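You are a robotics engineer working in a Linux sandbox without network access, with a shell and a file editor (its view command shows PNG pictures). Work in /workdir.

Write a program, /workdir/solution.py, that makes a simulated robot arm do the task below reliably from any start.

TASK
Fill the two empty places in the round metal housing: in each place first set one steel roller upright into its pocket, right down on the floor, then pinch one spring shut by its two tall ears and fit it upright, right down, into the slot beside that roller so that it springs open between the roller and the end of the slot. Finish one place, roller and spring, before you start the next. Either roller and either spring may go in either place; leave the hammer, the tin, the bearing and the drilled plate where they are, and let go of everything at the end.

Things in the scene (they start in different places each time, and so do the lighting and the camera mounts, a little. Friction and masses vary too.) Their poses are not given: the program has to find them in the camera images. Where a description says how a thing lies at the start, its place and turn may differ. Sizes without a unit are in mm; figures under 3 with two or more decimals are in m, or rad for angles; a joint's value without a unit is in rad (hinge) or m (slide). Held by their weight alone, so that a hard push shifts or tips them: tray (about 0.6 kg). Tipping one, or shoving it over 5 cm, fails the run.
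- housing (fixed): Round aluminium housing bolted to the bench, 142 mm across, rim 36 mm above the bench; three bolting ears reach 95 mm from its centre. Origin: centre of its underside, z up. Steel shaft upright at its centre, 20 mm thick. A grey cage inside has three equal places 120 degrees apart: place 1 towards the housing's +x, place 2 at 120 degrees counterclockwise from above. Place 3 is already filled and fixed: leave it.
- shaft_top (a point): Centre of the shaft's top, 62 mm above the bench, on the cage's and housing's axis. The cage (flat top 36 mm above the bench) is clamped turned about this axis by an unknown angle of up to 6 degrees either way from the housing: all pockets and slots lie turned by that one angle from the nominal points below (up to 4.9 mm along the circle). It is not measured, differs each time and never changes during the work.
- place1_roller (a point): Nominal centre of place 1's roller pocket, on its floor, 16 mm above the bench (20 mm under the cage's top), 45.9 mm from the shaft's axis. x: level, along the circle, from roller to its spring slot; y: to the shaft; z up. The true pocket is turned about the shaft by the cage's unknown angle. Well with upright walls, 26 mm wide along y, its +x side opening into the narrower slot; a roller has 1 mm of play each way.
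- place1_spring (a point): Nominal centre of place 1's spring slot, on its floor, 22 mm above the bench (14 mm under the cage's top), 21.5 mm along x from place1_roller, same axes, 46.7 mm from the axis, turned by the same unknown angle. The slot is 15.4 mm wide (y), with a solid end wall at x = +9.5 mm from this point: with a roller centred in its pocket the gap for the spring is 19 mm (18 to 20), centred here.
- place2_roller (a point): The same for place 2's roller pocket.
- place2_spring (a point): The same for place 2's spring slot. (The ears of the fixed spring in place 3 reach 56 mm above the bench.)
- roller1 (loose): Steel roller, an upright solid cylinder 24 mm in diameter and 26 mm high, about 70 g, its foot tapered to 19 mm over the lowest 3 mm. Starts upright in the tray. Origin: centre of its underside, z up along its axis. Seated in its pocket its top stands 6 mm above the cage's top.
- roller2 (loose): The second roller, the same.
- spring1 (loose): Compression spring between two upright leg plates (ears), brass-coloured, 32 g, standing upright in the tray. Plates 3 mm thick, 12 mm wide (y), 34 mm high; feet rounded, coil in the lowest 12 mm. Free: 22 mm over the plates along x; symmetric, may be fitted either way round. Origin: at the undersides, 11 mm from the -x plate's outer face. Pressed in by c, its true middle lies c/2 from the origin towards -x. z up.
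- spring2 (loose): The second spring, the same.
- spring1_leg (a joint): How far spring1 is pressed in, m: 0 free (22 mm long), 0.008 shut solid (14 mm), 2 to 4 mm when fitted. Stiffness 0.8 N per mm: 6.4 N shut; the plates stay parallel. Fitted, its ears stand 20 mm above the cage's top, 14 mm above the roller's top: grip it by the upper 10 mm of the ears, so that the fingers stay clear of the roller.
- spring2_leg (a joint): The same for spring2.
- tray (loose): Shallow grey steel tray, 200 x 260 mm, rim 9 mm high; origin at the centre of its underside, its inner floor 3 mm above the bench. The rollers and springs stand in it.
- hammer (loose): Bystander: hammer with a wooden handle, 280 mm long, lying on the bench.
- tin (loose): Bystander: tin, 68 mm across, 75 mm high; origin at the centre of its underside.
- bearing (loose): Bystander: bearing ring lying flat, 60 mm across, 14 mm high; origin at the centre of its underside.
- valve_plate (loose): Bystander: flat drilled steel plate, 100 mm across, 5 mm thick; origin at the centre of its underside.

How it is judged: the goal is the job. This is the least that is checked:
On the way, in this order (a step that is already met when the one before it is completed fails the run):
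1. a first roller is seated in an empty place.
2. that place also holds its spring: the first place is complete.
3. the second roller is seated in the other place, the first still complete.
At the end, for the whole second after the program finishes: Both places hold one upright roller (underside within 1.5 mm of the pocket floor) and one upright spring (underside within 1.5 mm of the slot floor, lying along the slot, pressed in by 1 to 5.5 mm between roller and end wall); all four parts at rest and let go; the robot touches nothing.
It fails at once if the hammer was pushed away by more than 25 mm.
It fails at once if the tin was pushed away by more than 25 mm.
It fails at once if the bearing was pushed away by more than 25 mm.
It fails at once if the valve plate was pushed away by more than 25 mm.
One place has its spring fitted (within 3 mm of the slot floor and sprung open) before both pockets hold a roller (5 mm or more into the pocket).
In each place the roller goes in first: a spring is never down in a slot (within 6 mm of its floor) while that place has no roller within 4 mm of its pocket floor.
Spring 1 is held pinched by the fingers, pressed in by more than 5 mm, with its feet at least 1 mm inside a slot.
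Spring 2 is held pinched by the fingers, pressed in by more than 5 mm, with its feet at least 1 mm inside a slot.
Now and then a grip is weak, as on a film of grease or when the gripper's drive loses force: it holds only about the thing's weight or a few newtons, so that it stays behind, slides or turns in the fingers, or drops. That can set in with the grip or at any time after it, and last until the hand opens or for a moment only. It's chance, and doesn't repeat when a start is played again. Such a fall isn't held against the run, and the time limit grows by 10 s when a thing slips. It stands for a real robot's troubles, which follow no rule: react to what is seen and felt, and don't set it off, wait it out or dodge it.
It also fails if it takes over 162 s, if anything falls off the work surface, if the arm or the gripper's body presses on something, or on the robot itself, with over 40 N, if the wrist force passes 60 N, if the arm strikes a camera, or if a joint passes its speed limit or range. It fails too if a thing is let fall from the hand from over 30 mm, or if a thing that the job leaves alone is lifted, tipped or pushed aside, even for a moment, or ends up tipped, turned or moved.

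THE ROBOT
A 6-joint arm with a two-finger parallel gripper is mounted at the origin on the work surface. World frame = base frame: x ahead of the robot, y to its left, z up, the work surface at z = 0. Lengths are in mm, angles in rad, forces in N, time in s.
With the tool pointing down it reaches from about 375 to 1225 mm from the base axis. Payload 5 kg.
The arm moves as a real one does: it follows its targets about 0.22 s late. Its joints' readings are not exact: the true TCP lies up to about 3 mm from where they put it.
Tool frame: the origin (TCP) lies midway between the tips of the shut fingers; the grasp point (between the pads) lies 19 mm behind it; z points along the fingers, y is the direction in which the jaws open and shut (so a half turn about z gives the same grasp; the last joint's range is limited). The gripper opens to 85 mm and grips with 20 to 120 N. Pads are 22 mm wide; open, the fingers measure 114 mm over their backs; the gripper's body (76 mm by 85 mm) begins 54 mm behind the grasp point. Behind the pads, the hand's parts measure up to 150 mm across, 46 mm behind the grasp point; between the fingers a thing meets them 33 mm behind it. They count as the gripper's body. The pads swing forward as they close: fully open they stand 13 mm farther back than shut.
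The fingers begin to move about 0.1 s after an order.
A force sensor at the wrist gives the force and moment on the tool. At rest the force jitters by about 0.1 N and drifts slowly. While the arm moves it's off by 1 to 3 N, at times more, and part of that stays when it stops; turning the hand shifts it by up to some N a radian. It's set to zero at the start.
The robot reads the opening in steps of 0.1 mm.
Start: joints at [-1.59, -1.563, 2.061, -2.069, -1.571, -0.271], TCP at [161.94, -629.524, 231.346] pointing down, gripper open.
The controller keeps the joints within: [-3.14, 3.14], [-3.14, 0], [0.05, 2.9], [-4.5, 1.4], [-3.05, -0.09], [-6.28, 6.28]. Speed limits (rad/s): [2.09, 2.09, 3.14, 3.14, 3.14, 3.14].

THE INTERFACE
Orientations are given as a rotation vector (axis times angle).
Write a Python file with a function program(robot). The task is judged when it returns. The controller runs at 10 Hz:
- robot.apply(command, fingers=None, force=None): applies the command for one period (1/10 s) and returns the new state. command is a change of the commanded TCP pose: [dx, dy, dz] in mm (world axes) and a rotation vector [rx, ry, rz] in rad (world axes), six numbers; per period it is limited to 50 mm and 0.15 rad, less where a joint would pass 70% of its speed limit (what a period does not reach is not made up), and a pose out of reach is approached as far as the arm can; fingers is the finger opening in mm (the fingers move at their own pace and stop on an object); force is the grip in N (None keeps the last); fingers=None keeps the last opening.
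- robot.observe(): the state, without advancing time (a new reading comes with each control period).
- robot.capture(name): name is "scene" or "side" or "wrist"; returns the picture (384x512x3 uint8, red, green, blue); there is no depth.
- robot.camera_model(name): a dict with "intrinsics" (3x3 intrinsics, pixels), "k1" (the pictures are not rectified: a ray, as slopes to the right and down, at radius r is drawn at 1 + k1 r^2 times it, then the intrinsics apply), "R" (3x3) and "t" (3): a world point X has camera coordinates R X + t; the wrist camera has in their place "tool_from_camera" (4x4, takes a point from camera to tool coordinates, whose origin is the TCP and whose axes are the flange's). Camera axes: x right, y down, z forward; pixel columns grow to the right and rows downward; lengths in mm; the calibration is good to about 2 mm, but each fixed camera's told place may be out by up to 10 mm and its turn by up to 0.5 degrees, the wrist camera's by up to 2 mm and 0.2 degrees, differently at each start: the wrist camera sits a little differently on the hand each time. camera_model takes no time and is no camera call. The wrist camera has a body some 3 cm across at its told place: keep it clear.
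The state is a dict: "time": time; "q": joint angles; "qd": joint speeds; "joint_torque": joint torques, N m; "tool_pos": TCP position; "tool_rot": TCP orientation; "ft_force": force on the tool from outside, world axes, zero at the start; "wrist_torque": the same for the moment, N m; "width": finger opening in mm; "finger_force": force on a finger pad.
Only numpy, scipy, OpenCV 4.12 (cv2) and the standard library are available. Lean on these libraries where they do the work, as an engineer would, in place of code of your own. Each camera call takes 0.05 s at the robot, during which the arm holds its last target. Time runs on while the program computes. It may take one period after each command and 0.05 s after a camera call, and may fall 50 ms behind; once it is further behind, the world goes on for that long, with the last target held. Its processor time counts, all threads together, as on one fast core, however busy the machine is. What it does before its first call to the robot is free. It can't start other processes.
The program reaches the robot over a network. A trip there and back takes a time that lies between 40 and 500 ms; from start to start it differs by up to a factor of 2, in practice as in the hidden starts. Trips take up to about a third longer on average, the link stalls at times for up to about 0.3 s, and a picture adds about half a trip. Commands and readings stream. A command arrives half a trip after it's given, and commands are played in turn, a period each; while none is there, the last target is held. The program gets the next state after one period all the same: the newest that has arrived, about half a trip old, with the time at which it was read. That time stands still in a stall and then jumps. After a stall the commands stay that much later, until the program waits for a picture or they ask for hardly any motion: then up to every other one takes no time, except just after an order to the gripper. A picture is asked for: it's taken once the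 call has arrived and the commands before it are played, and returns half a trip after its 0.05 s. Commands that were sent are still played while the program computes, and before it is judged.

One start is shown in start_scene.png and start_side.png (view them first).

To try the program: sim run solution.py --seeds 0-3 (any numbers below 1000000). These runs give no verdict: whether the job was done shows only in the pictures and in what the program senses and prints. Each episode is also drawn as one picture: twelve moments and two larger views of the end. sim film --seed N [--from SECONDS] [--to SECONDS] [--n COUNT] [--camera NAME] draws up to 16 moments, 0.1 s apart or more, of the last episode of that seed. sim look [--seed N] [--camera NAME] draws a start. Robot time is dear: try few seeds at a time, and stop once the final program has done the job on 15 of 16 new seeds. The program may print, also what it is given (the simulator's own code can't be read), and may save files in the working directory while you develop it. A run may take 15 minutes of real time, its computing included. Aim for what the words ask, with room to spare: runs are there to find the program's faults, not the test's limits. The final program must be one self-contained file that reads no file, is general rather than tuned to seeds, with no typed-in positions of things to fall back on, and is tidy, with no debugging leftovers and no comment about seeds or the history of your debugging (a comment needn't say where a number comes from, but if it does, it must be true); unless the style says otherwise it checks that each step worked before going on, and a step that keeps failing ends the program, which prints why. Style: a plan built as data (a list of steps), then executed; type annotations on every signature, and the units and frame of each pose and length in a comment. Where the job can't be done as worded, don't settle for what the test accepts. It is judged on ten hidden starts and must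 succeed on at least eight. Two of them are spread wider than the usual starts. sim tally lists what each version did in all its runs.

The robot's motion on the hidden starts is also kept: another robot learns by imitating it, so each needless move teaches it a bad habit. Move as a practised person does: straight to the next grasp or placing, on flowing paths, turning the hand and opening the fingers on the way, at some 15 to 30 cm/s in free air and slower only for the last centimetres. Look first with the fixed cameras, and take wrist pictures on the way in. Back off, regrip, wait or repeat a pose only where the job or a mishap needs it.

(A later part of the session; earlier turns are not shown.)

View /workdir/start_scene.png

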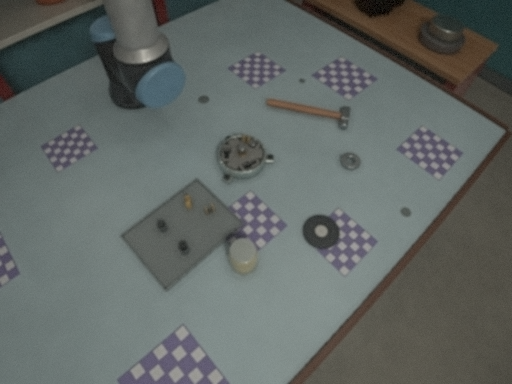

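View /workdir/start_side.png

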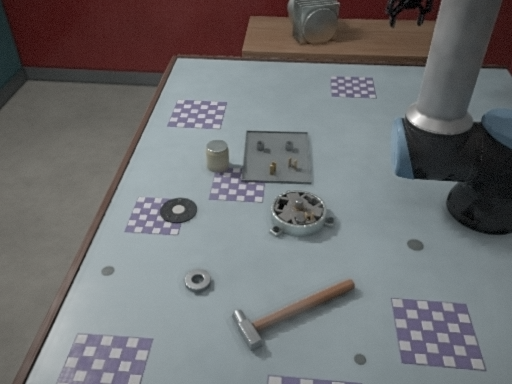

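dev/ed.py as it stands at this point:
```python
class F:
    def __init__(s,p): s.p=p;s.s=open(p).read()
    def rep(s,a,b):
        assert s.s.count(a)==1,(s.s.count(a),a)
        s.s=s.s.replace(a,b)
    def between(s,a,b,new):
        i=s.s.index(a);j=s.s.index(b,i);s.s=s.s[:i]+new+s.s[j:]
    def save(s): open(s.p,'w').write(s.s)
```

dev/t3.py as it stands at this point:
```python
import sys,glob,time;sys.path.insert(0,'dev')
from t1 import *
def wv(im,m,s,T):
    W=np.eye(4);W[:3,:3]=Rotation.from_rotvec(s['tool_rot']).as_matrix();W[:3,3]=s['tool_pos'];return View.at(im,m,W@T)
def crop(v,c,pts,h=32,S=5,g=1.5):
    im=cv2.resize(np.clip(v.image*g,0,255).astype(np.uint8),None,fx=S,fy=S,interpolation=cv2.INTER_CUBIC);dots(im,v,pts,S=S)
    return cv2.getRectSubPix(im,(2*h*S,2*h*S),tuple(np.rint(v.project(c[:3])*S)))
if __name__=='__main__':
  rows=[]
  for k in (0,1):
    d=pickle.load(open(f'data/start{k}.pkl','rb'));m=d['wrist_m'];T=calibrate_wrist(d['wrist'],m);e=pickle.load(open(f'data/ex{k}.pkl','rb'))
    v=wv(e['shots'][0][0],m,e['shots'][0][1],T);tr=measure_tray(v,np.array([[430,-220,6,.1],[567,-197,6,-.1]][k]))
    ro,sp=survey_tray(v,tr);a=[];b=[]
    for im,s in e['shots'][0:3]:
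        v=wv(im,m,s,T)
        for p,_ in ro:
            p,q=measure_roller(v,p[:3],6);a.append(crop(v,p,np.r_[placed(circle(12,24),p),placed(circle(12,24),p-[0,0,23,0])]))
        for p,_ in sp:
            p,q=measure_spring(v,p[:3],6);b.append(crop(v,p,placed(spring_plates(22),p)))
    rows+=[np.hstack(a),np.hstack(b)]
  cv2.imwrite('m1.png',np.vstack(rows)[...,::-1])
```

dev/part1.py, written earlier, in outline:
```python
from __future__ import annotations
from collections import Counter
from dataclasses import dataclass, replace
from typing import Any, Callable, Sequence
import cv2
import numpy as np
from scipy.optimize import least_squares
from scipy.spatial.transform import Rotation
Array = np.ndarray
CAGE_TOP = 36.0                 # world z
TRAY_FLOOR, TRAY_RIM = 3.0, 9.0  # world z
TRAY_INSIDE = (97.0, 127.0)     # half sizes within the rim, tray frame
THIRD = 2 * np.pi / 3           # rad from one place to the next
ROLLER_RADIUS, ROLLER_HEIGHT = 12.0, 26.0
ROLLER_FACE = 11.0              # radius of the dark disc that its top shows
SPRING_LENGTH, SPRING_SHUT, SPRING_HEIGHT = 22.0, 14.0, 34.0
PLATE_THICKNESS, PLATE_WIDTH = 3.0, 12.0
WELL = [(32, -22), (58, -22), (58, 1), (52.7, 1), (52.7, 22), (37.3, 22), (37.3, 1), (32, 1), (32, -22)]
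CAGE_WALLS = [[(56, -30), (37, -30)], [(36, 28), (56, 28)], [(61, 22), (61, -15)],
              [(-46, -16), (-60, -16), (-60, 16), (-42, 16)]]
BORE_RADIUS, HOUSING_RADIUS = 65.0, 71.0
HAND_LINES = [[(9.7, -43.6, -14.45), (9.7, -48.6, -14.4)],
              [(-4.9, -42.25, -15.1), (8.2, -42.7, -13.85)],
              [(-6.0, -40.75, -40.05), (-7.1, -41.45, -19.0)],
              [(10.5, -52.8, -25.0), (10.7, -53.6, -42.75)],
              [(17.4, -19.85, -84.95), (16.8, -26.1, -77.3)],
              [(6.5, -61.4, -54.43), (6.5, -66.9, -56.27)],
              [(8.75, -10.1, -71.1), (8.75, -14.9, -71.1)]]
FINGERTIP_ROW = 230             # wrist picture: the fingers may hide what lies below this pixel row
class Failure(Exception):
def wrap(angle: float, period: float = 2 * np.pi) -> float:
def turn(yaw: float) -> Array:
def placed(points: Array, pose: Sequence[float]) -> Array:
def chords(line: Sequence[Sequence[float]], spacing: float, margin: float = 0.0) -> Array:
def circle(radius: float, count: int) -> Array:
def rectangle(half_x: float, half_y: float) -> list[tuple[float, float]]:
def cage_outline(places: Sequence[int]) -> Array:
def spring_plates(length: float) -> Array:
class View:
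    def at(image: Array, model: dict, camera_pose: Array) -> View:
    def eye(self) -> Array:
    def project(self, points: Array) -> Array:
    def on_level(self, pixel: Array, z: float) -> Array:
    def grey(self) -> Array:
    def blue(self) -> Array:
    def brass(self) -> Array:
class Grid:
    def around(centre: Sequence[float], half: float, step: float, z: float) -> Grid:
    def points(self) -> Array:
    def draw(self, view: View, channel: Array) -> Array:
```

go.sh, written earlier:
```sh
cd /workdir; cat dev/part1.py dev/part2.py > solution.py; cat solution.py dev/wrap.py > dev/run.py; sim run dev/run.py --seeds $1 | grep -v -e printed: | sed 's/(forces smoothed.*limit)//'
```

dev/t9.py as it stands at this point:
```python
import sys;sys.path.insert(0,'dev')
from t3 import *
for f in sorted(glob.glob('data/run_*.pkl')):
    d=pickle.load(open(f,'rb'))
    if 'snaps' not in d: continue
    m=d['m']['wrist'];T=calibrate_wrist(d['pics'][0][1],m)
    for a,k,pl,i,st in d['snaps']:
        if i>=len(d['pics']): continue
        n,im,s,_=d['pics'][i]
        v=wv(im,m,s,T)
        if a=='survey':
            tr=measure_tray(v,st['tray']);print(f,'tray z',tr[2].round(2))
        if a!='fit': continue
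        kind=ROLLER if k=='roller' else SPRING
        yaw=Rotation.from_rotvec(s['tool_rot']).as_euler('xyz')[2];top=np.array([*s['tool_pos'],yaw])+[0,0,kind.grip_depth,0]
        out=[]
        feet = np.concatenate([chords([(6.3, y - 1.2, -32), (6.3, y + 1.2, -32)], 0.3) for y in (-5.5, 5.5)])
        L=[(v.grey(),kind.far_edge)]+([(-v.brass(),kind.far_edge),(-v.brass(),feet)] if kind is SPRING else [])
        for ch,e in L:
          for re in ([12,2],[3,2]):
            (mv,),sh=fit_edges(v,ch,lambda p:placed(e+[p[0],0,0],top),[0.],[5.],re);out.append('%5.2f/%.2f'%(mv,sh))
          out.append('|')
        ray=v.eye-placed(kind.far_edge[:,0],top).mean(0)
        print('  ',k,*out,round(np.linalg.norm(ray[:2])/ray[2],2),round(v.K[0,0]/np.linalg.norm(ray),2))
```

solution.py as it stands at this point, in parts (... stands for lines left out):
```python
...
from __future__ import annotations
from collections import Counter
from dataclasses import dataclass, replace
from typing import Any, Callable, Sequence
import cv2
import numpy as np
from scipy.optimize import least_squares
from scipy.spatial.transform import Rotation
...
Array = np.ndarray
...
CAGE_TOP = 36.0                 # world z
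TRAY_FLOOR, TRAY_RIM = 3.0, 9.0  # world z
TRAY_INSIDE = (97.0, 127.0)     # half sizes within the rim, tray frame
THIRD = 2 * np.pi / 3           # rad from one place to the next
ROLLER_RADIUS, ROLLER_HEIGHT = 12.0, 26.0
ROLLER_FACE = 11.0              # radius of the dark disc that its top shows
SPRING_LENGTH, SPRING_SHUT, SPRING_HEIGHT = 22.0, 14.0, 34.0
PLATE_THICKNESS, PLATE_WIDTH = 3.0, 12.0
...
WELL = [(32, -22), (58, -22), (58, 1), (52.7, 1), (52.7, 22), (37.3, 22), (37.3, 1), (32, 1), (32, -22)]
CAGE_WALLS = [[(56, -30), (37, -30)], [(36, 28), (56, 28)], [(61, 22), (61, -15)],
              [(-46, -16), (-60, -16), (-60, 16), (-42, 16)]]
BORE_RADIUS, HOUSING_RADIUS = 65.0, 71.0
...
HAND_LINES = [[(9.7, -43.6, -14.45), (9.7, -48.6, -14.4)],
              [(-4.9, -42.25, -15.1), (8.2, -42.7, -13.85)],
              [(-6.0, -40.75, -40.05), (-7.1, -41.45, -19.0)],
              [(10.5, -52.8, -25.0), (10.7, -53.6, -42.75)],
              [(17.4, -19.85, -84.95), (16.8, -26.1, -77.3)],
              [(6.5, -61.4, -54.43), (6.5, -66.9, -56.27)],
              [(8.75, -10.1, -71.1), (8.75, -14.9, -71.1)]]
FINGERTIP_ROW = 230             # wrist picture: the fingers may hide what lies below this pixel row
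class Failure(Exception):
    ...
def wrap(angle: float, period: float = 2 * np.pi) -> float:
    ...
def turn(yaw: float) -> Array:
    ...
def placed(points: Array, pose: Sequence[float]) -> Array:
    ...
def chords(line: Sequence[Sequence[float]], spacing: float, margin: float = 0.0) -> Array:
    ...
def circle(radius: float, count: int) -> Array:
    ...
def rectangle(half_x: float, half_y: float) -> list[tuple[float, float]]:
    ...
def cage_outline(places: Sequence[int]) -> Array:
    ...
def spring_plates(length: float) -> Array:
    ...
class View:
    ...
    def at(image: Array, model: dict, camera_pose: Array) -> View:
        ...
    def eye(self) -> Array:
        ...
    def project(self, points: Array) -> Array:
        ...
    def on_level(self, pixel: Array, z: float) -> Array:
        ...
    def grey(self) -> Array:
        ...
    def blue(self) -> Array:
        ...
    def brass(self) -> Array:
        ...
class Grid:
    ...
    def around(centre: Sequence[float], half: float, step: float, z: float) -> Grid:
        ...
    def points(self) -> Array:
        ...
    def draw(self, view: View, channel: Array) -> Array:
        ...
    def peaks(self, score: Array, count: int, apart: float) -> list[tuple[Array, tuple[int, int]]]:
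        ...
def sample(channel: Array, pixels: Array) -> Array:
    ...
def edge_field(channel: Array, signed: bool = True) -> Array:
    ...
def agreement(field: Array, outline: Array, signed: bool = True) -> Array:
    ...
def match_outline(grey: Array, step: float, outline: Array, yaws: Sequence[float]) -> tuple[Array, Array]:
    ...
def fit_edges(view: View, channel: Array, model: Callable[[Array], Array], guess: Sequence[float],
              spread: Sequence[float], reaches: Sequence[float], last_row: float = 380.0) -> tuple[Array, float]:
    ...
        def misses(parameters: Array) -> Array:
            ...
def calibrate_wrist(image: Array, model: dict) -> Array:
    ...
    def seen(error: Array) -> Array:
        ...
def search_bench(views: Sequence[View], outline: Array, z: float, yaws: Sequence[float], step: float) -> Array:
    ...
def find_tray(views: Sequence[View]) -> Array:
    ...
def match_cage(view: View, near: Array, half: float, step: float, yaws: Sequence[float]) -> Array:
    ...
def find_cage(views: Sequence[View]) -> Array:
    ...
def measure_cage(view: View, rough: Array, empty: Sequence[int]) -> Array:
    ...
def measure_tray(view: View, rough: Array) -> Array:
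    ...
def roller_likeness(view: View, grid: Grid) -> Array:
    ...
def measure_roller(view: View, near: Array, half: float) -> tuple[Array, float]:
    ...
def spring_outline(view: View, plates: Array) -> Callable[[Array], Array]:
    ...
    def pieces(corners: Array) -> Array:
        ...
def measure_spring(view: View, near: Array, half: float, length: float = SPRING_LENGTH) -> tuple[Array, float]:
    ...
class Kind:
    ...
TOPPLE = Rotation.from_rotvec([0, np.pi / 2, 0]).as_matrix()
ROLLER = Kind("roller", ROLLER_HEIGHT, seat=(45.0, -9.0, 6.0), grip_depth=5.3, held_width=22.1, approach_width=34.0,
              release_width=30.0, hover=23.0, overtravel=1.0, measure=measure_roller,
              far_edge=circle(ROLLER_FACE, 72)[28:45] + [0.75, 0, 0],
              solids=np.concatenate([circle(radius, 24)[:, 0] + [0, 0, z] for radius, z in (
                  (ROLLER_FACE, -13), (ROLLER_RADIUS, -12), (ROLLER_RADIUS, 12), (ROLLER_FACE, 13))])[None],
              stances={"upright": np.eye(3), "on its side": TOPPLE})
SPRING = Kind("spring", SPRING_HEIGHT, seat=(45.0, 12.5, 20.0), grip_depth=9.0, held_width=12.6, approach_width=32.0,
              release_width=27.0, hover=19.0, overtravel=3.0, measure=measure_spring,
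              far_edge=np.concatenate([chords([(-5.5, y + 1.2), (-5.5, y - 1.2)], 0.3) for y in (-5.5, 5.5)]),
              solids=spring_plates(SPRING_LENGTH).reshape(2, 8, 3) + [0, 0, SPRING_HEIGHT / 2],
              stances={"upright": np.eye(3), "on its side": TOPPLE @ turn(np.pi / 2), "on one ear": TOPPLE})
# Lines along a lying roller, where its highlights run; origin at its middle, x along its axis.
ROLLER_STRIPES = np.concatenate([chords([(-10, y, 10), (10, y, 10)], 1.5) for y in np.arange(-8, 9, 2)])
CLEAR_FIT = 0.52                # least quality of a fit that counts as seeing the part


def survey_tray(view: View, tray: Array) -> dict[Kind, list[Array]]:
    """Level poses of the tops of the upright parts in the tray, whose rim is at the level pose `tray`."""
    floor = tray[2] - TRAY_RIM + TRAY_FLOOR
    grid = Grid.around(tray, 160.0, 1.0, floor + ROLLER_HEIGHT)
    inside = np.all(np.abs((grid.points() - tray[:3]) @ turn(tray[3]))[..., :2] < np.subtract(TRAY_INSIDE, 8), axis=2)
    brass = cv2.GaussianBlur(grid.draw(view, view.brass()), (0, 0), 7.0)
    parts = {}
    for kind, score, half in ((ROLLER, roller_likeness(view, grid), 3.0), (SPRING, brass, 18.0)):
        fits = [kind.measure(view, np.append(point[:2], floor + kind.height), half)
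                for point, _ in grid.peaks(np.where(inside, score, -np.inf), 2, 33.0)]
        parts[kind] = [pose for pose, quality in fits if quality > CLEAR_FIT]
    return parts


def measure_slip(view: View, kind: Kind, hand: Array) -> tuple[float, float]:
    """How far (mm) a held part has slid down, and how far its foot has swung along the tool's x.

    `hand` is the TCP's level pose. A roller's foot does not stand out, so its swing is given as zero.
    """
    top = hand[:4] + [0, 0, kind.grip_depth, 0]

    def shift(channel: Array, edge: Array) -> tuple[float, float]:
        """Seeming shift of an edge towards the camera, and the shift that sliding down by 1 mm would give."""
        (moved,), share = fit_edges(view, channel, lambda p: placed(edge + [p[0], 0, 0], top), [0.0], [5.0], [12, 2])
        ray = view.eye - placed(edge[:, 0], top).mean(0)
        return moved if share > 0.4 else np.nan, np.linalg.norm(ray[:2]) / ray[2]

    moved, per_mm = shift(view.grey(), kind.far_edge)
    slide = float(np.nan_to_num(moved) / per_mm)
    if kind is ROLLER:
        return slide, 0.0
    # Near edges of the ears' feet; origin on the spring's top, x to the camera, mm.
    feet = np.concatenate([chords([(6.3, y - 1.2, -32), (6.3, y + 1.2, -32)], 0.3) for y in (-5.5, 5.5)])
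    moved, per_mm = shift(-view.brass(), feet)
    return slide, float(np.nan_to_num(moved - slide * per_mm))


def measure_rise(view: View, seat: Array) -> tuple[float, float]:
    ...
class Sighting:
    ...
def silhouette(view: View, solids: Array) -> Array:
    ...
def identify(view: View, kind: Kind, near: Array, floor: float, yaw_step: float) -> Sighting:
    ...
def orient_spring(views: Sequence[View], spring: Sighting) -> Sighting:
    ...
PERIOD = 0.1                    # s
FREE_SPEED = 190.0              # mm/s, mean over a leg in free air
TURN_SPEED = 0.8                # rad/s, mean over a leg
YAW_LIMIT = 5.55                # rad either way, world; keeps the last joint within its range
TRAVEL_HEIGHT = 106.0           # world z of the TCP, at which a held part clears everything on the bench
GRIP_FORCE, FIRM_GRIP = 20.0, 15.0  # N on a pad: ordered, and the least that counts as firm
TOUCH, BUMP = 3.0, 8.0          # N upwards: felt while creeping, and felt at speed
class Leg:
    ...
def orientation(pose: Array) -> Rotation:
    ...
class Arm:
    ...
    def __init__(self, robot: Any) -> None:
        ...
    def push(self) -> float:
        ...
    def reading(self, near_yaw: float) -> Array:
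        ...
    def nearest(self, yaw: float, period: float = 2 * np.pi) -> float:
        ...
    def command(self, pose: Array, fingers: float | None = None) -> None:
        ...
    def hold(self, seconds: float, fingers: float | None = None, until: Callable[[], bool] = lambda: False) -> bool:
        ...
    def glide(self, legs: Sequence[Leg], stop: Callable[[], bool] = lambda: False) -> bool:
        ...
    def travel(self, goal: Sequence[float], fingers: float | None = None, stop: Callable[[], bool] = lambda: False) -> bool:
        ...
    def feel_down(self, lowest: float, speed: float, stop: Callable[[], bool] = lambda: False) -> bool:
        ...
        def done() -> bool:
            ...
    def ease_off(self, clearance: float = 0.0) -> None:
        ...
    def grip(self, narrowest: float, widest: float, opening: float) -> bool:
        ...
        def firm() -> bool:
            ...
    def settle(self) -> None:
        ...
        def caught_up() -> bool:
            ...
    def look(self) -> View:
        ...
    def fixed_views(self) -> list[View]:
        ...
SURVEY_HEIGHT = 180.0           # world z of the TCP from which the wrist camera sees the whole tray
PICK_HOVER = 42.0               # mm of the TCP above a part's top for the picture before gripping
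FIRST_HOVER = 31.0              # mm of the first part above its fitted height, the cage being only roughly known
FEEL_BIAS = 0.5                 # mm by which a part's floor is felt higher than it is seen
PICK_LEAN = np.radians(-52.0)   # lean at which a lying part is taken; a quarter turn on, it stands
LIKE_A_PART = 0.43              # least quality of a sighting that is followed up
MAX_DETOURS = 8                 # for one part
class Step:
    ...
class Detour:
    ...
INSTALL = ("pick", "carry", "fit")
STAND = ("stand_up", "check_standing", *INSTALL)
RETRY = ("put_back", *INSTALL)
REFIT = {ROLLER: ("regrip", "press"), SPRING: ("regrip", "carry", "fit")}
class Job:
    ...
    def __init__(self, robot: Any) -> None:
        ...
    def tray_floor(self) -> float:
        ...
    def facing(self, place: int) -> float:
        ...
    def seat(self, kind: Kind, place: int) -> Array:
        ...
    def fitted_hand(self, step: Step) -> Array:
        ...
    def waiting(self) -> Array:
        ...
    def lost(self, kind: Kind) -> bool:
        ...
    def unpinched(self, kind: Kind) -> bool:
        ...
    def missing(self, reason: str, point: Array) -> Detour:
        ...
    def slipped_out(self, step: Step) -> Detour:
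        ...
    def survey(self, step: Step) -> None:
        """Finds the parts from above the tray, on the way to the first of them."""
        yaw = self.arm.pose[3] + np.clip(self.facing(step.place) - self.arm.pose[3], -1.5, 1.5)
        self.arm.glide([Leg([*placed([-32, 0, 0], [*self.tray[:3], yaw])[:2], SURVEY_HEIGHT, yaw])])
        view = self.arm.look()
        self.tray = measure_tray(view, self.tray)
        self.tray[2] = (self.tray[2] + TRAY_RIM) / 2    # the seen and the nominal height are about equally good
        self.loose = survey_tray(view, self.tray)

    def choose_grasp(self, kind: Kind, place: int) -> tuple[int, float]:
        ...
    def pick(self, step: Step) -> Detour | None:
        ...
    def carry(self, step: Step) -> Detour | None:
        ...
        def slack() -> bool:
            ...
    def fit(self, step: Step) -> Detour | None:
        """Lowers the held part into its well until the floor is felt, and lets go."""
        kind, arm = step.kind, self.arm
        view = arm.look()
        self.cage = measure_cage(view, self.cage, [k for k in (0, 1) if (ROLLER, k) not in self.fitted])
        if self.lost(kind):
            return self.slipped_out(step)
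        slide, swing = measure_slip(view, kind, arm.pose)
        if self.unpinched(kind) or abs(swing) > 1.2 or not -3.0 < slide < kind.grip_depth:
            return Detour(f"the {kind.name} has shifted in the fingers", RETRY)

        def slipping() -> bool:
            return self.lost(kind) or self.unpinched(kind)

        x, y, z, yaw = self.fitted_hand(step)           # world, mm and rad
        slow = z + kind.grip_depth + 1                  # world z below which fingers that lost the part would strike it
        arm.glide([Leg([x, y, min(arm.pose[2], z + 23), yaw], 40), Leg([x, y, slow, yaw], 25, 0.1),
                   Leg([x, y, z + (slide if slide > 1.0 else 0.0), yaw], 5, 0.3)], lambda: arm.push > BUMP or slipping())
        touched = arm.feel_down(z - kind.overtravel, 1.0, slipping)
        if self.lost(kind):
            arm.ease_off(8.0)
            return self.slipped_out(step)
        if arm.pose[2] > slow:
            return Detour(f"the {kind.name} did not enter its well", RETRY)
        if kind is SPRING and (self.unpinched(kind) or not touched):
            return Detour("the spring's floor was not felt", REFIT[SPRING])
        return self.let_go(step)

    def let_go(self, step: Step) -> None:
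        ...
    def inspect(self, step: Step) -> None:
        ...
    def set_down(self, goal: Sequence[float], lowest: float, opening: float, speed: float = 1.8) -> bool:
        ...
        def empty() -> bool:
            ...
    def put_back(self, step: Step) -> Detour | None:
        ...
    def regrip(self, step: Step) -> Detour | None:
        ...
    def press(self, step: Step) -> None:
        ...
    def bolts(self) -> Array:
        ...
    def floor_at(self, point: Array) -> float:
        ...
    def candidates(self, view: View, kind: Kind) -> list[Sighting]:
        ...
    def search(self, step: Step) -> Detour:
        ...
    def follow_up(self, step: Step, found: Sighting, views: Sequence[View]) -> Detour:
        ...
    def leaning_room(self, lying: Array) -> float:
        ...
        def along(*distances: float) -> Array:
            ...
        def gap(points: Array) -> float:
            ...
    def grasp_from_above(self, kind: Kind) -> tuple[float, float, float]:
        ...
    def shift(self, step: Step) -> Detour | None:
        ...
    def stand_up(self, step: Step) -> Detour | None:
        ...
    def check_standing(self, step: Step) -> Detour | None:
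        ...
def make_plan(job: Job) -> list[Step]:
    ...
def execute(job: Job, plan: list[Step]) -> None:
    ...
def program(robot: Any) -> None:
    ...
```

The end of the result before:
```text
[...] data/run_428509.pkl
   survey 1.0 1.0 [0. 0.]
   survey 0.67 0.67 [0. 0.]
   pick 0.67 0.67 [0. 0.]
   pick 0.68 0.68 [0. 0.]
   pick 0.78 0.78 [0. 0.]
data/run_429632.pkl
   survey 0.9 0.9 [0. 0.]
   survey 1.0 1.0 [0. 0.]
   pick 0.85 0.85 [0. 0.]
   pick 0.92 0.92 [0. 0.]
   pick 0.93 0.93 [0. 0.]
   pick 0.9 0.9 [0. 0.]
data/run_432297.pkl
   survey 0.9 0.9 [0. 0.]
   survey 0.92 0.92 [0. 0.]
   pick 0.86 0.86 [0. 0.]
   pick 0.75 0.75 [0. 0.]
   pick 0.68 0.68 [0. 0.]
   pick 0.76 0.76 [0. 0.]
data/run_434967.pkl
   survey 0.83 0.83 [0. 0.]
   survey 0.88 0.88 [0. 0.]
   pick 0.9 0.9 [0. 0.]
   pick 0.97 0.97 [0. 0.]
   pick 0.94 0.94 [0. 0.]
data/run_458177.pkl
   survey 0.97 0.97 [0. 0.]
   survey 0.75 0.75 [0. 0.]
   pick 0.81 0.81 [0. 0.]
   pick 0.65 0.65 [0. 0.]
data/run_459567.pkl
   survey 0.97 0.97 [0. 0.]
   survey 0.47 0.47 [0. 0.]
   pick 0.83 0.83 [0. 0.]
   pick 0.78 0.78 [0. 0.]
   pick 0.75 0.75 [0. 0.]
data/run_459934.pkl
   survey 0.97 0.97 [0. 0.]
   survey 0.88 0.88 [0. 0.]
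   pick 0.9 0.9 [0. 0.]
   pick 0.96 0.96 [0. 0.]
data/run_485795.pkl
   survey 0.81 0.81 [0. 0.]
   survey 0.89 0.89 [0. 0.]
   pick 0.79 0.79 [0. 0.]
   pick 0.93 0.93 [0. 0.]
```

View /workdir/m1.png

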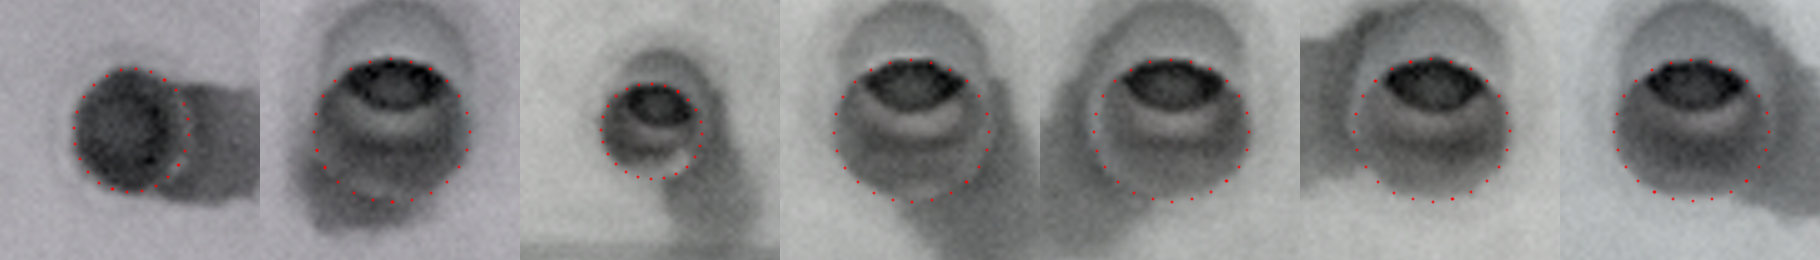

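```bash
cd /workdir && cat > /tmp/e.py <<'E'
import sys;sys.path.insert(0,'dev')
from ed import F
f=F('dev/part1.py')
f.rep('''CLEAR_FIT = 0.52                # least quality of a fit that counts as seeing the part
''','''CLEAR_FIT = 0.52                # least quality of a fit that counts as seeing the part
LIKELY_FIT = 0.3                # the same from afar, where a closer look will follow
''')
f.rep("if quality > CLEAR_FIT]\n    return parts","if quality > LIKELY_FIT]\n    return parts")
f.rep('''        """Seeming shift of an edge towards the camera, and the shift that sliding down by 1 mm would give."""''','''        """Seeming shift of an edge towards the camera (zero if unclear), and the shift that a slide of 1 mm gives."""''')
f.rep("return moved if share > 0.4 else np.nan, np","return moved if share > 0.6 else 0.0, np")
f.rep("slide = float(np.nan_to_num(moved) / per_mm)","slide = max(moved / per_mm, 0.0)    # an edge seen farther away is one of the things behind the part")
f.rep("    return slide, float(np.nan_to_num(moved - slide * per_mm))","    if abs(moved) < 0.6:                # the feet show more clearly than the top, and they are where they belong\n        return 0.0, 0.0\n    return slide, moved - slide * per_mm")
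f.save()
f=F('dev/part2.py')
f.rep("or not -3.0 < slide < kind.grip_depth:","or slide > kind.grip_depth:")
f.rep("self.tray[2] = (self.tray[2] + TRAY_RIM) / 2    # the seen and the nominal height are about equally good","self.tray[2] = TRAY_RIM + min(self.tray[2] - TRAY_RIM, 0.4) / 2     # a glint on the rim makes it seem higher")
f.save()
E
python3 /tmp/e.py; cat dev/part1.py dev/part2.py > solution.py; awk 'length>125' solution.py; sim run solution.py --seeds 200-203
```

```text
seed 200: ran (43.74 s, 1.89 s of it while the program computed)
  peaks (forces smoothed over 0.04 s; joint_speed as a share of its limit): {'wrist_N': 3.99, 'joint_speed': 0.38}
  printed:
    Place 2: the roller does not stand where it did.
    Place 2: the roller was found upright.
    Place 2: the roller could not be gripped.
    Place 2: the roller was found upright.
    Place 2: the roller could not be gripped.
    Place 2: the roller was found upright.
    Place 2: the roller does not stand where it did.
    Place 2: the roller was found upright.
    Stopped: too many tries in place 2: the roller does not stand where it did.
seed 201: ran (63.66 s, 1.0 s of it while the program computed)
  peaks (forces smoothed over 0.04 s; joint_speed as a share of its limit): {'wrist_N': 13.28, 'joint_speed': 0.31}
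  printed:
    Both places are filled.
seed 202: ran (61.12 s, 0.99 s of it while the program computed)
  peaks (forces smoothed over 0.04 s; joint_speed as a share of its limit): {'wrist_N': 17.12, 'joint_speed': 0.41}
  printed:
    Both places are filled.
seed 203: ran (58.19 s, 1.02 s of it while the program computed)
  peaks (forces smoothed over 0.04 s; joint_speed as a share of its limit): {'wrist_N': 11.83, 'joint_speed': 0.44}
  printed:
    Both places are filled.
seed 200 drawn, picture: /workdir/pics/film_78_200.png
seed 201 drawn, picture: /workdir/pics/film_78_201.png
seed 202 drawn, picture: /workdir/pics/film_78_202.png
seed 203 drawn, picture: /workdir/pics/film_78_203.png
4 run
```

View /workdir/pics/film_78_200.png

```bash
cd /workdir && bash dev/go.sh 200
```

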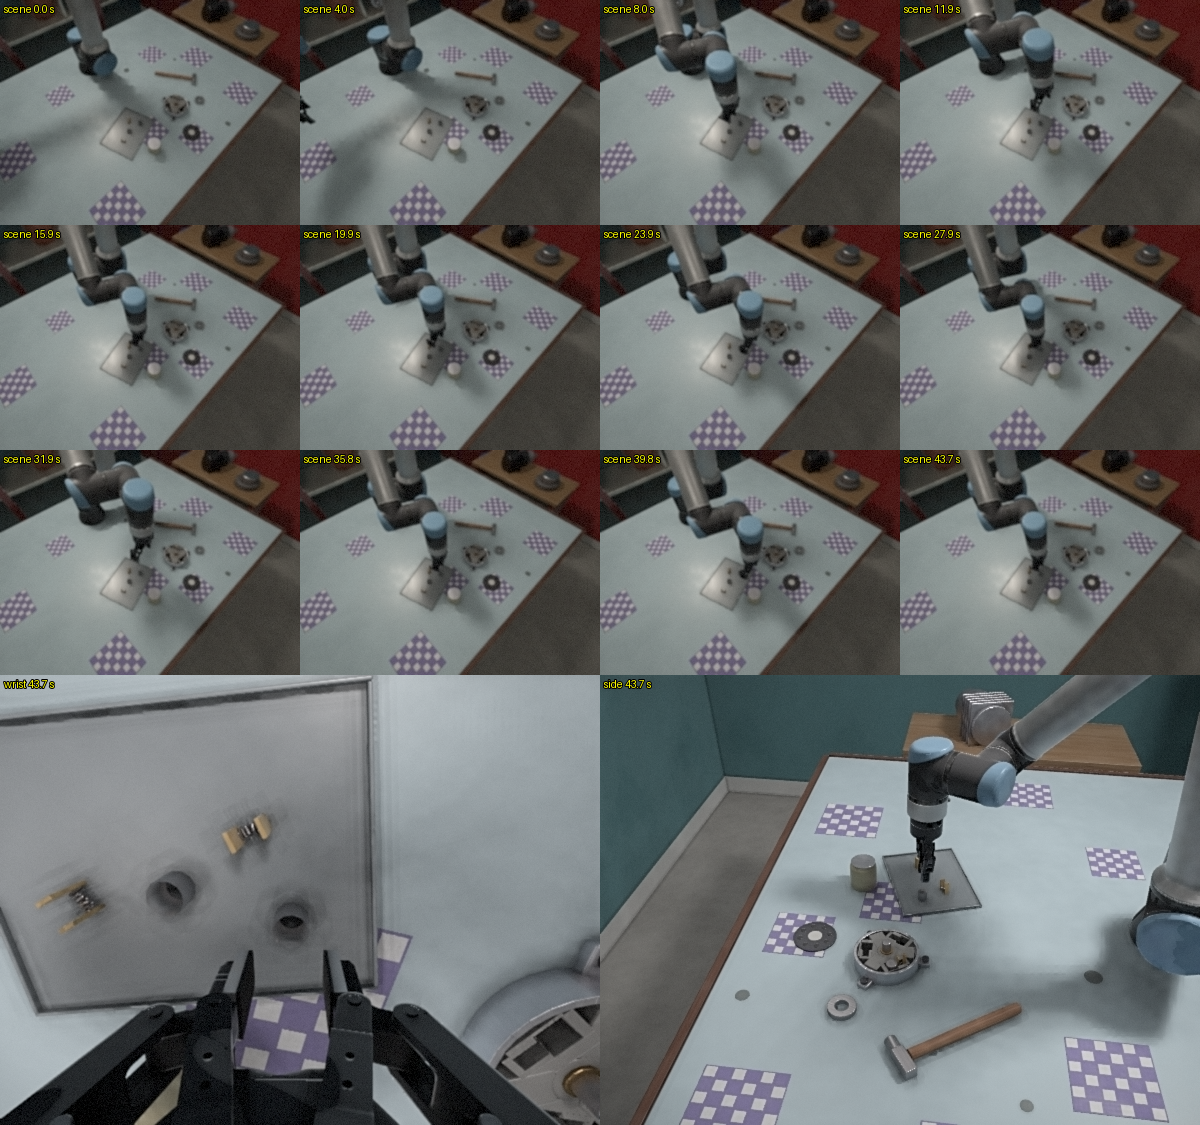

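```text
seed 200: ran (53.7 s, 2.02 s of it while the program computed)
  peaks : {'wrist_N': 4.13, 'joint_speed': 0.38}
    key 412825
    Place 2: the roller could not be gripped.
      > search t=12.4 pic 5
       cand [(np.float64(0.72), 'upright', [589.0, -62.0]), (np.float64(0.63), 'upright', [563.0, 152.0]), (np.float64(0.53), 'on its side', [687.0, -226.0])]
       found Sighting(quality=0.7347496747970581, stance='upright', pose=array([589.76, -62.77,  16.17,   0.  ]), floor=np.float64(3.1657178519419613))
    Place 2: the roller was found upright.
    Place 2: the roller could not be gripped.
      > search t=22.3 pic 8
       cand [(np.float64(0.73), 'upright', [589.0, -62.0]), (np.float64(0.62), 'upright', [564.0, 152.0]), (np.float64(0.53), 'on its side', [687.0, -227.0])]
       found Sighting(quality=0.7263258099555969, stance='upright', pose=array([590.04, -62.74,  16.17,   0.  ]), floor=np.float64(3.1657178519419613))
    Place 2: the roller was found upright.
    Place 2: the roller could not be gripped.
      > search t=32.2 pic 11
       cand [(np.float64(0.75), 'upright', [591.0, -62.0]), (np.float64(0.63), 'upright', [563.0, 153.0]), (np.float64(0.52), 'on its side', [692.0, -225.0])]
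       found Sighting(quality=0.7438543438911438, stance='upright', pose=array([590.1 , -62.75,  16.17,   0.  ]), floor=np.float64(3.1657178519419613))
    Place 2: the roller was found upright.
    Place 2: the roller could not be gripped.
      > search t=42.1 pic 14
       cand [(np.float64(0.71), 'upright', [589.0, -62.0]), (np.float64(0.62), 'upright', [563.0, 153.0]), (np.float64(0.53), 'on its side', [692.0, -225.0])]
       found Sighting(quality=0.7253127694129944, stance='upright', pose=array([590.2 , -62.26,  16.17,   0.  ]), floor=np.float64(3.1657178519419613))
    Place 2: the roller was found upright.
    Stopped: too many tries in place 2: the roller could not be gripped.
    {'calibrate_wrist': 0.93, 'measure_tray': 0.97, 'measure_roller': 0.53, 'measure_spring': 0.69}
seed 200 drawn, picture: /workdir/pics/film_79_200.png
1 run
```

```bash
cd /workdir && cat > dev/t12.py <<'E'
import sys;sys.path.insert(0,'dev')
from t3 import *
d=pickle.load(open('data/run_412825.pkl','rb'));m=d['m']['wrist'];T=calibrate_wrist(d['pics'][0][1],m)
C=[]
for i in (3,4,5,6,7,10):
    n,im,s,_=d['pics'][i];v=wv(im,m,s,T);c=np.array([589.5,-62.5,29.2]);p,q=measure_roller(v,c,14);print(i,s['tool_pos'],p,q)
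    C.append((crop(v,c,placed(circle(11,24),p),h=40,S=4,g=1.3),crop(v,c,c[None]+100,h=40,S=4,g=1.3)))
for a in d['snaps'][:3]: print(a)
cv2.imwrite('m1.png',np.vstack([np.hstack([c[k] for c in C]) for k in (0,1)])[...,::-1])
E
python3 dev/t12.py
```

View /workdir/m1.png

```text
3 [ 613.38 -139.88  180.01] [590.34 -63.06  29.2    0.  ] 0.9583333333333334
4 [590.34 -63.08  71.12] [577.23 -66.05  29.2    0.  ] 0.5277777777777778
5 [619.33 -55.29 209.99] [590.92 -62.81  29.2    0.  ] 0.6805555555555556
6 [656.53 -44.14  84.98] [590.73 -62.85  29.2    0.  ] 0.6666666666666666
7 [589.78 -62.76  71.16] [577.11 -65.94  29.2    0.  ] 0.5138888888888888
10 [590.04 -62.74  71.14] [577.06 -65.79  29.2    0.  ] 0.6111111111111112
('survey', None, 1, 3, {'tray': array([ 583.  , -150.  ,    6.  ,    0.35]), 'cage': array([647.  , 173.25,  36.  ,   4.24]), 'last_seen': array([ 583., -150.,    6.]), 'loose': {'roller': [], 'spring': []}, 'fitted': [('roller', 2), ('spring', 2)]})
('pick', 'roller', 1, 4, {'tray': array([ 578.63, -143.29,    9.17,    0.35]), 'cage': array([647.  , 173.25,  36.  ,   4.24]), 'last_seen': array([ 583., -150.,    6.]), 'loose': {'roller': [array([ 588.8 , -141.14,   29.17,    0.  ]), array([590.34, -63.09,  29.17,   0.  ])], 'spring': [array([ 537.51, -101.05,   37.17,    2.26]), array([ 611.22, -198.56,   37.17,    0.78])]}, 'fitted': [('roller', 2), ('spring', 2)]})
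('search', 'roller', 1, 5, {'tray': array([ 578.63, -143.29,    9.17,    0.35]), 'cage': array([647.  , 173.25,  36.  ,   4.24]), 'last_seen': array([590.34, -63.09,  29.17]), 'loose': {'roller': [array([ 588.8 , -141.14,   29.17,    0.  ])], 'spring': [array([ 537.51, -101.05,   37.17,    2.26]), array([ 611.22, -198.56,   37.17,    0.78])]}, 'fitted': [('roller', 2), ('spring', 2)]})
```

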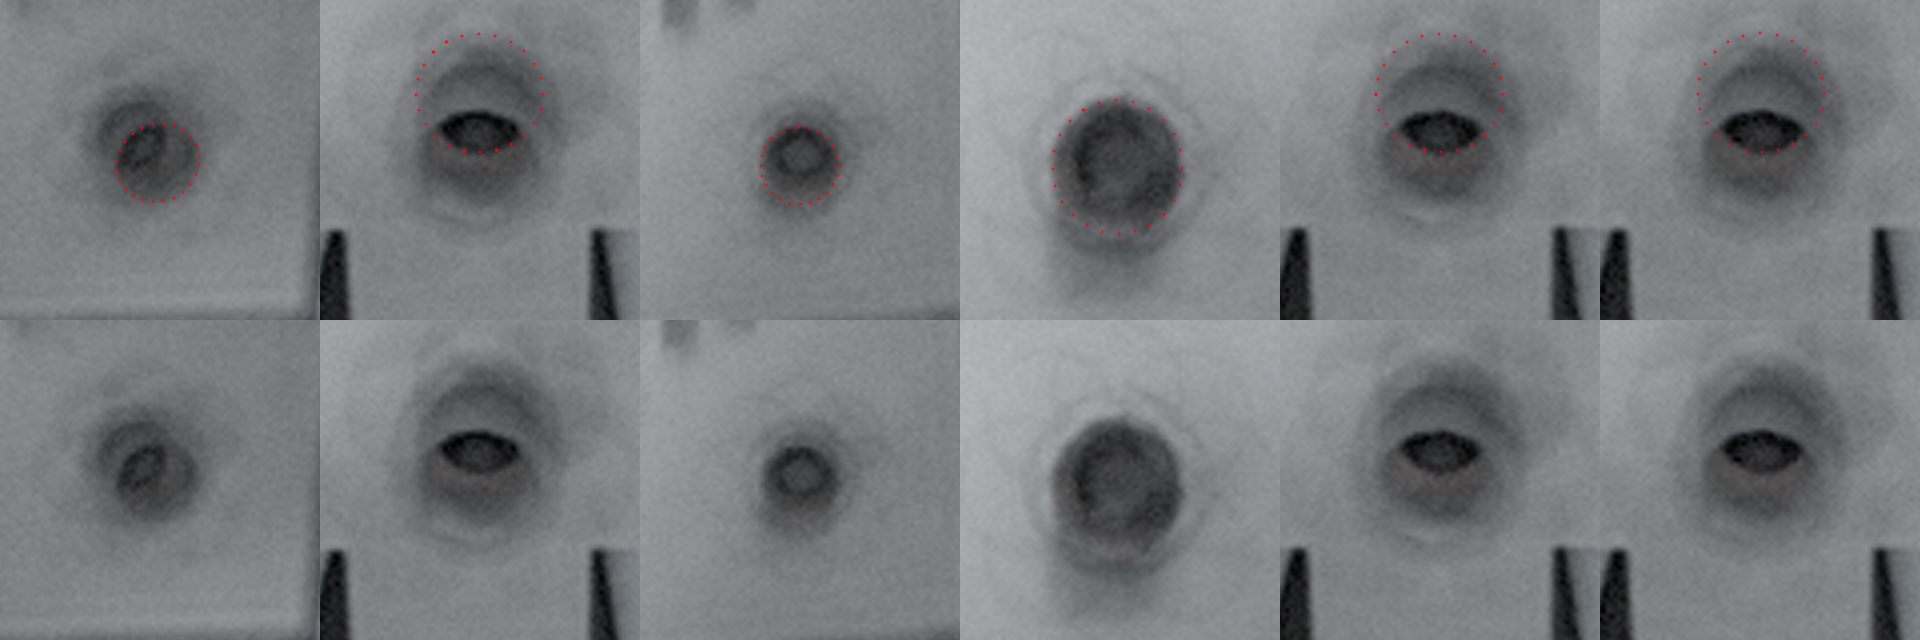

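```bash
cd /workdir && cat > dev/t13.py <<'E'
import sys;sys.path.insert(0,'dev')
from t3 import *
import part1
old=part1.roller_likeness
def mk(w,r):
  def new(view,grid):
    foot=replace(grid,z=grid.z-23)
    return old(view,grid)+w*agreement(edge_field(foot.draw(view,view.grey())),circle(r/grid.step,72))
  return new
F=[old,mk(.5,12),mk(1,12),mk(.7,11)]
R={'survey':[],'pick':[]};C=[]
for f in sorted(glob.glob('data/run_*.pkl')):
    d=pickle.load(open(f,'rb'))
    if 'snaps' not in d: continue
    m=d['m']['wrist'];T=calibrate_wrist(d['pics'][0][1],m);print(f)
    for a,k,pl,i,st in d['snaps']:
        if i>=len(d['pics']): continue
        n,im,s,_=d['pics'][i];v=wv(im,m,s,T)
        if a=='survey':
            tr=measure_tray(v,st['tray']);tr[2]=9;ps=survey_tray(v,tr)[ROLLER]
        elif a=='pick' and k=='roller' and st['loose']['roller']:
            ps=[min(st['loose']['roller'],key=lambda p:np.linalg.norm(p[:2]-s['tool_pos'][:2]))]
        else: continue
        for p in ps:
            g=Grid.around(p,45,.7,p[2]);D=np.linalg.norm(g.points()-p[:3],axis=2);o=[]
            for fn in F:
                S=fn(v,g);o.append(S[D<3].max()-S[(D>5)&(D<25)].max())
            q,sh=measure_roller(v,p[:3],6)
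            R[a].append(o)
            if a=='pick': print('  ',np.array(o),(q-p)[:2],round(sh,2))
            if a=='pick' and len(C)<60: C.append(crop(v,q,np.r_[placed(circle(11,24),q),placed(circle(12,24),q-[0,0,23,0])],h=36,S=3,g=1.3))
for a in R: print(a,np.min(R[a],0),np.mean(R[a],0))
C+=[C[0]*0]*8
cv2.imwrite('m1.png',np.vstack([np.hstack(C[i:i+8]) for i in range(0,len(C)-8,8)])[...,::-1])
E
python3 dev/t13.py
```

View /workdir/m1.png

```text
data/run_409597.pkl
   [0.24 0.37 0.35 0.23] [-1.28 -0.16] 0.85
   [0.27 0.42 0.42 0.29] [0.16 0.24] 0.93
   [0.28 0.4  0.46 0.26] [-0.18  0.16] 0.92
   [0.34 0.45 0.52 0.31] [-1.27 -0.18] 1.0
data/run_412825.pkl
   [-0.06  0.05  0.07 -0.03] [0.72 0.39] 0.61
   [-0.09  0.    0.01  0.07] [1.3  0.07] 0.54
   [-0.06  0.07  0.04  0.05] [0.94 0.5 ] 0.6
   [-0.07  0.04  0.04 -0.02] [0.85 0.45] 0.5
   [-0.07  0.04  0.02  0.06] [0.74 0.44] 0.51
data/run_420130.pkl
   [0.36 0.46 0.47 0.32] [-0.61 -0.38] 1.0
   [0.34 0.34 0.26 0.24] [-0.25  0.14] 0.88
data/run_424586.pkl
   [0.39 0.26 0.11 0.18] [-0.49 -0.23] 0.96
   [0.16 0.15 0.01 0.06] [0.34 0.26] 0.72
data/run_428509.pkl
   [ 0.05  0.06 -0.02  0.09] [-0.15 -0.06] 0.67
   [0.13 0.15 0.11 0.15] [-0.09  0.  ] 0.68
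   [0.26 0.24 0.11 0.22] [-0.18  0.12] 0.78
data/run_429632.pkl
   [0.29 0.36 0.35 0.28] [-0.8  -0.26] 0.85
   [0.32 0.46 0.49 0.4 ] [ 0.03 -0.66] 0.92
   [0.39 0.37 0.24 0.3 ] [-1.79  0.07] 0.93
   [0.32 0.32 0.32 0.2 ] [0.93 2.34] 0.9
data/run_432297.pkl
   [0.35 0.33 0.22 0.29] [-0.46 -0.1 ] 0.86
   [0.32 0.3  0.17 0.26] [-0.25  0.14] 0.75
   [-0.11 -0.21 -0.24 -0.14] [2.26 0.08] 0.58
   [ 0.04  0.06  0.06 -0.13] [1.31 2.73] 0.76
data/run_434967.pkl
   [0.34 0.36 0.2  0.29] [-1.11 -0.13] 0.9
   [0.2  0.33 0.33 0.24] [-0.19 -0.08] 0.97
   [0.21 0.35 0.29 0.22] [-1.18 -0.18] 0.94
data/run_458177.pkl
   [0.36 0.35 0.2  0.27] [-0.16  0.15] 0.81
   [ 0.09  0.08 -0.03  0.06] [-1.1   0.33] 0.65
data/run_459567.pkl
   [0.27 0.42 0.55 0.33] [0.12 0.62] 0.83
   [0.23 0.35 0.46 0.26] [ 0.7  -0.23] 0.78
   [0.2  0.21 0.19 0.18] [-1.73  0.7 ] 0.75
data/run_459934.pkl
   [0.27 0.34 0.38 0.25] [-0.49  0.03] 0.9
   [0.3  0.37 0.3  0.29] [-0.92  0.29] 0.96
data/run_485795.pkl
   [0.3  0.26 0.2  0.29] [ 0.02 -0.27] 0.79
   [0.23 0.36 0.47 0.24] [ 0.57 -0.04] 0.93
survey [ 0.13  0.08  0.02 -0.05] [0.28 0.34 0.32 0.34]
pick [-0.11 -0.21 -0.24 -0.14] [0.21 0.26 0.23 0.19]
```

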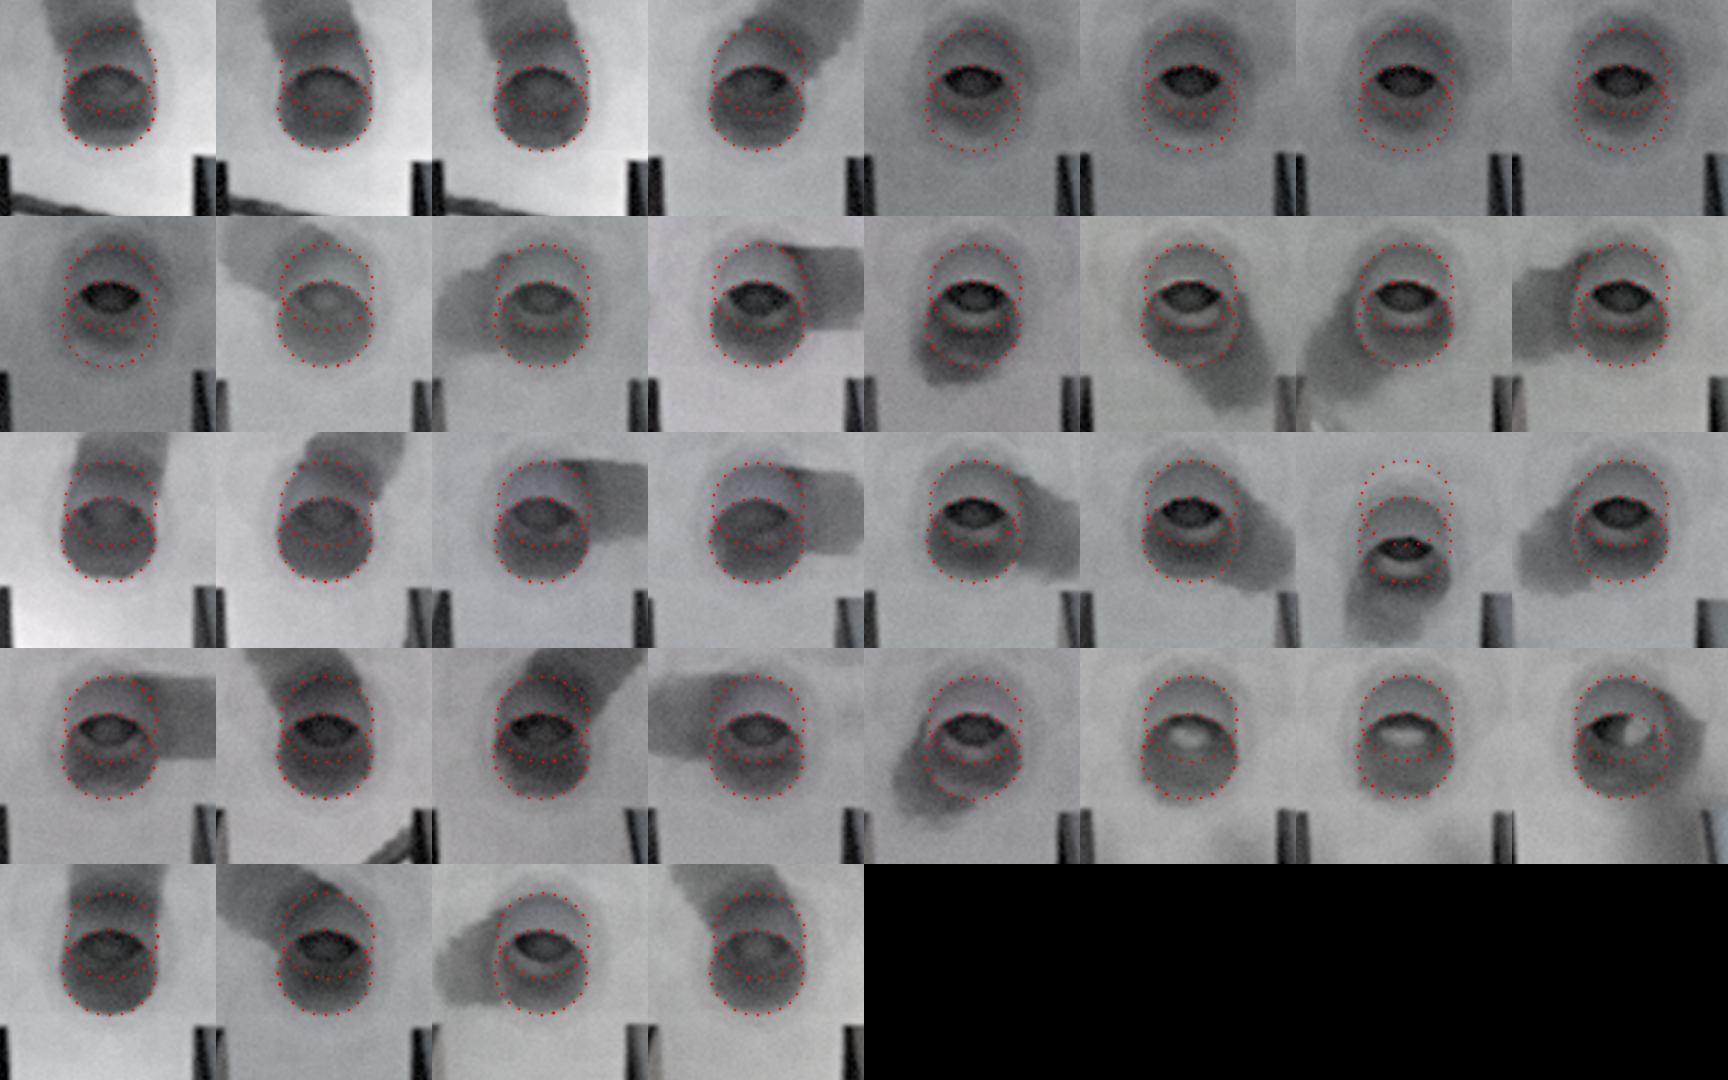

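```bash
cd /workdir && cat > dev/t14.py <<'E'
import sys;sys.path.insert(0,'dev')
from t3 import *
import part1,itertools
old=part1.roller_likeness
S=[]
for f in sorted(glob.glob('data/run_*.pkl')+glob.glob('data/drop_[abde].pkl')):
    d=pickle.load(open(f,'rb'))
    if 'snaps' not in d: continue
    m=d['m']['wrist'];T=calibrate_wrist(d['pics'][0][1],m)
    for a,k,pl,i,st in d['snaps']:
        if i>=len(d['pics']): continue
        n,im,s,_=d['pics'][i];v=wv(im,m,s,T)
        if not(a=='pick' and k=='roller' and st['loose']['roller']): continue
        p=min(st['loose']['roller'],key=lambda p:np.linalg.norm(p[:2]-s['tool_pos'][:2]))
        q,sh=measure_roller(v,p[:3],6 if '412825' in f else 14)
        g=Grid.around(q,45,.7,p[2]);D=np.linalg.norm(g.points()-q[:3],axis=2)
        to=v.eye-q[:3];R=turn(np.arctan2(to[1],to[0])).T
        arc=lambda r,n:np.roll(circle(r/.7,72),n,0)[:2*n+1]@R
        gr=g.draw(v,v.grey());ft=replace(g,z=g.z-23).draw(v,v.grey())
        S.append((f,D,[old(v,g),agreement(edge_field(gr),arc(11,10)),agreement(edge_field(gr*.3),arc(11,10)),agreement(edge_field(ft),arc(12,14))]))
res=[]
for w in itertools.product([1],[0,.3,.6,1],[0,.3,.6,1],[0,.2,.4]):
    o=[]
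    for f,D,L in S:
        s=sum(a*b for a,b in zip(w,L));o.append((s[D<2].max()-s[(D>5)&(D<22)].max()))
    res.append((round(min(o)/sum(w),3),round(np.mean(o)/sum(w),3),w,S[np.argmin(o)][0]))
for r in sorted(res)[::-1][:14]+res[:1]: print(r)
print(len(S))
E
python3 dev/t14.py
```

```text
(np.float32(0.027), np.float32(0.227), (1, 0, 0.6, 0), 'data/drop_e.pkl')
(np.float32(0.02), np.float32(0.248), (1, 0, 0.3, 0.2), 'data/run_412825.pkl')
(np.float32(0.018), np.float32(0.251), (1, 0, 0.3, 0.4), 'data/drop_e.pkl')
(np.float32(0.017), np.float32(0.232), (1, 0, 0, 0.4), 'data/run_412825.pkl')
(np.float32(0.017), np.float32(0.219), (1, 0.3, 0.3, 0), 'data/run_412825.pkl')
(np.float32(0.013), np.float32(0.243), (1, 0, 0.6, 0.2), 'data/drop_e.pkl')
(np.float32(0.011), np.float32(0.249), (1, 0.3, 0, 0.4), 'data/drop_e.pkl')
(np.float32(0.008), np.float32(0.241), (1, 0.3, 0, 0.2), 'data/run_412825.pkl')
(np.float32(0.007), np.float32(0.236), (1, 0.3, 0.3, 0.2), 'data/drop_e.pkl')
(np.float32(0.006), np.float32(0.211), (1, 0.6, 0, 0), 'data/run_412825.pkl')
(np.float32(0.002), np.float32(0.213), (1, 0.3, 0.6, 0), 'data/drop_e.pkl')
(np.float32(0.001), np.float32(0.229), (1, 0.6, 0, 0.2), 'data/drop_e.pkl')
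(np.float32(0.0), np.float32(0.218), (1, 0, 1, 0), 'data/drop_e.pkl')
(np.float32(-0.003), np.float32(0.251), (1, 0, 0.6, 0.4), 'data/drop_e.pkl')
(np.float32(-0.084), np.float32(0.236), (1, 0, 0, 0), 'data/run_412825.pkl')
43
```

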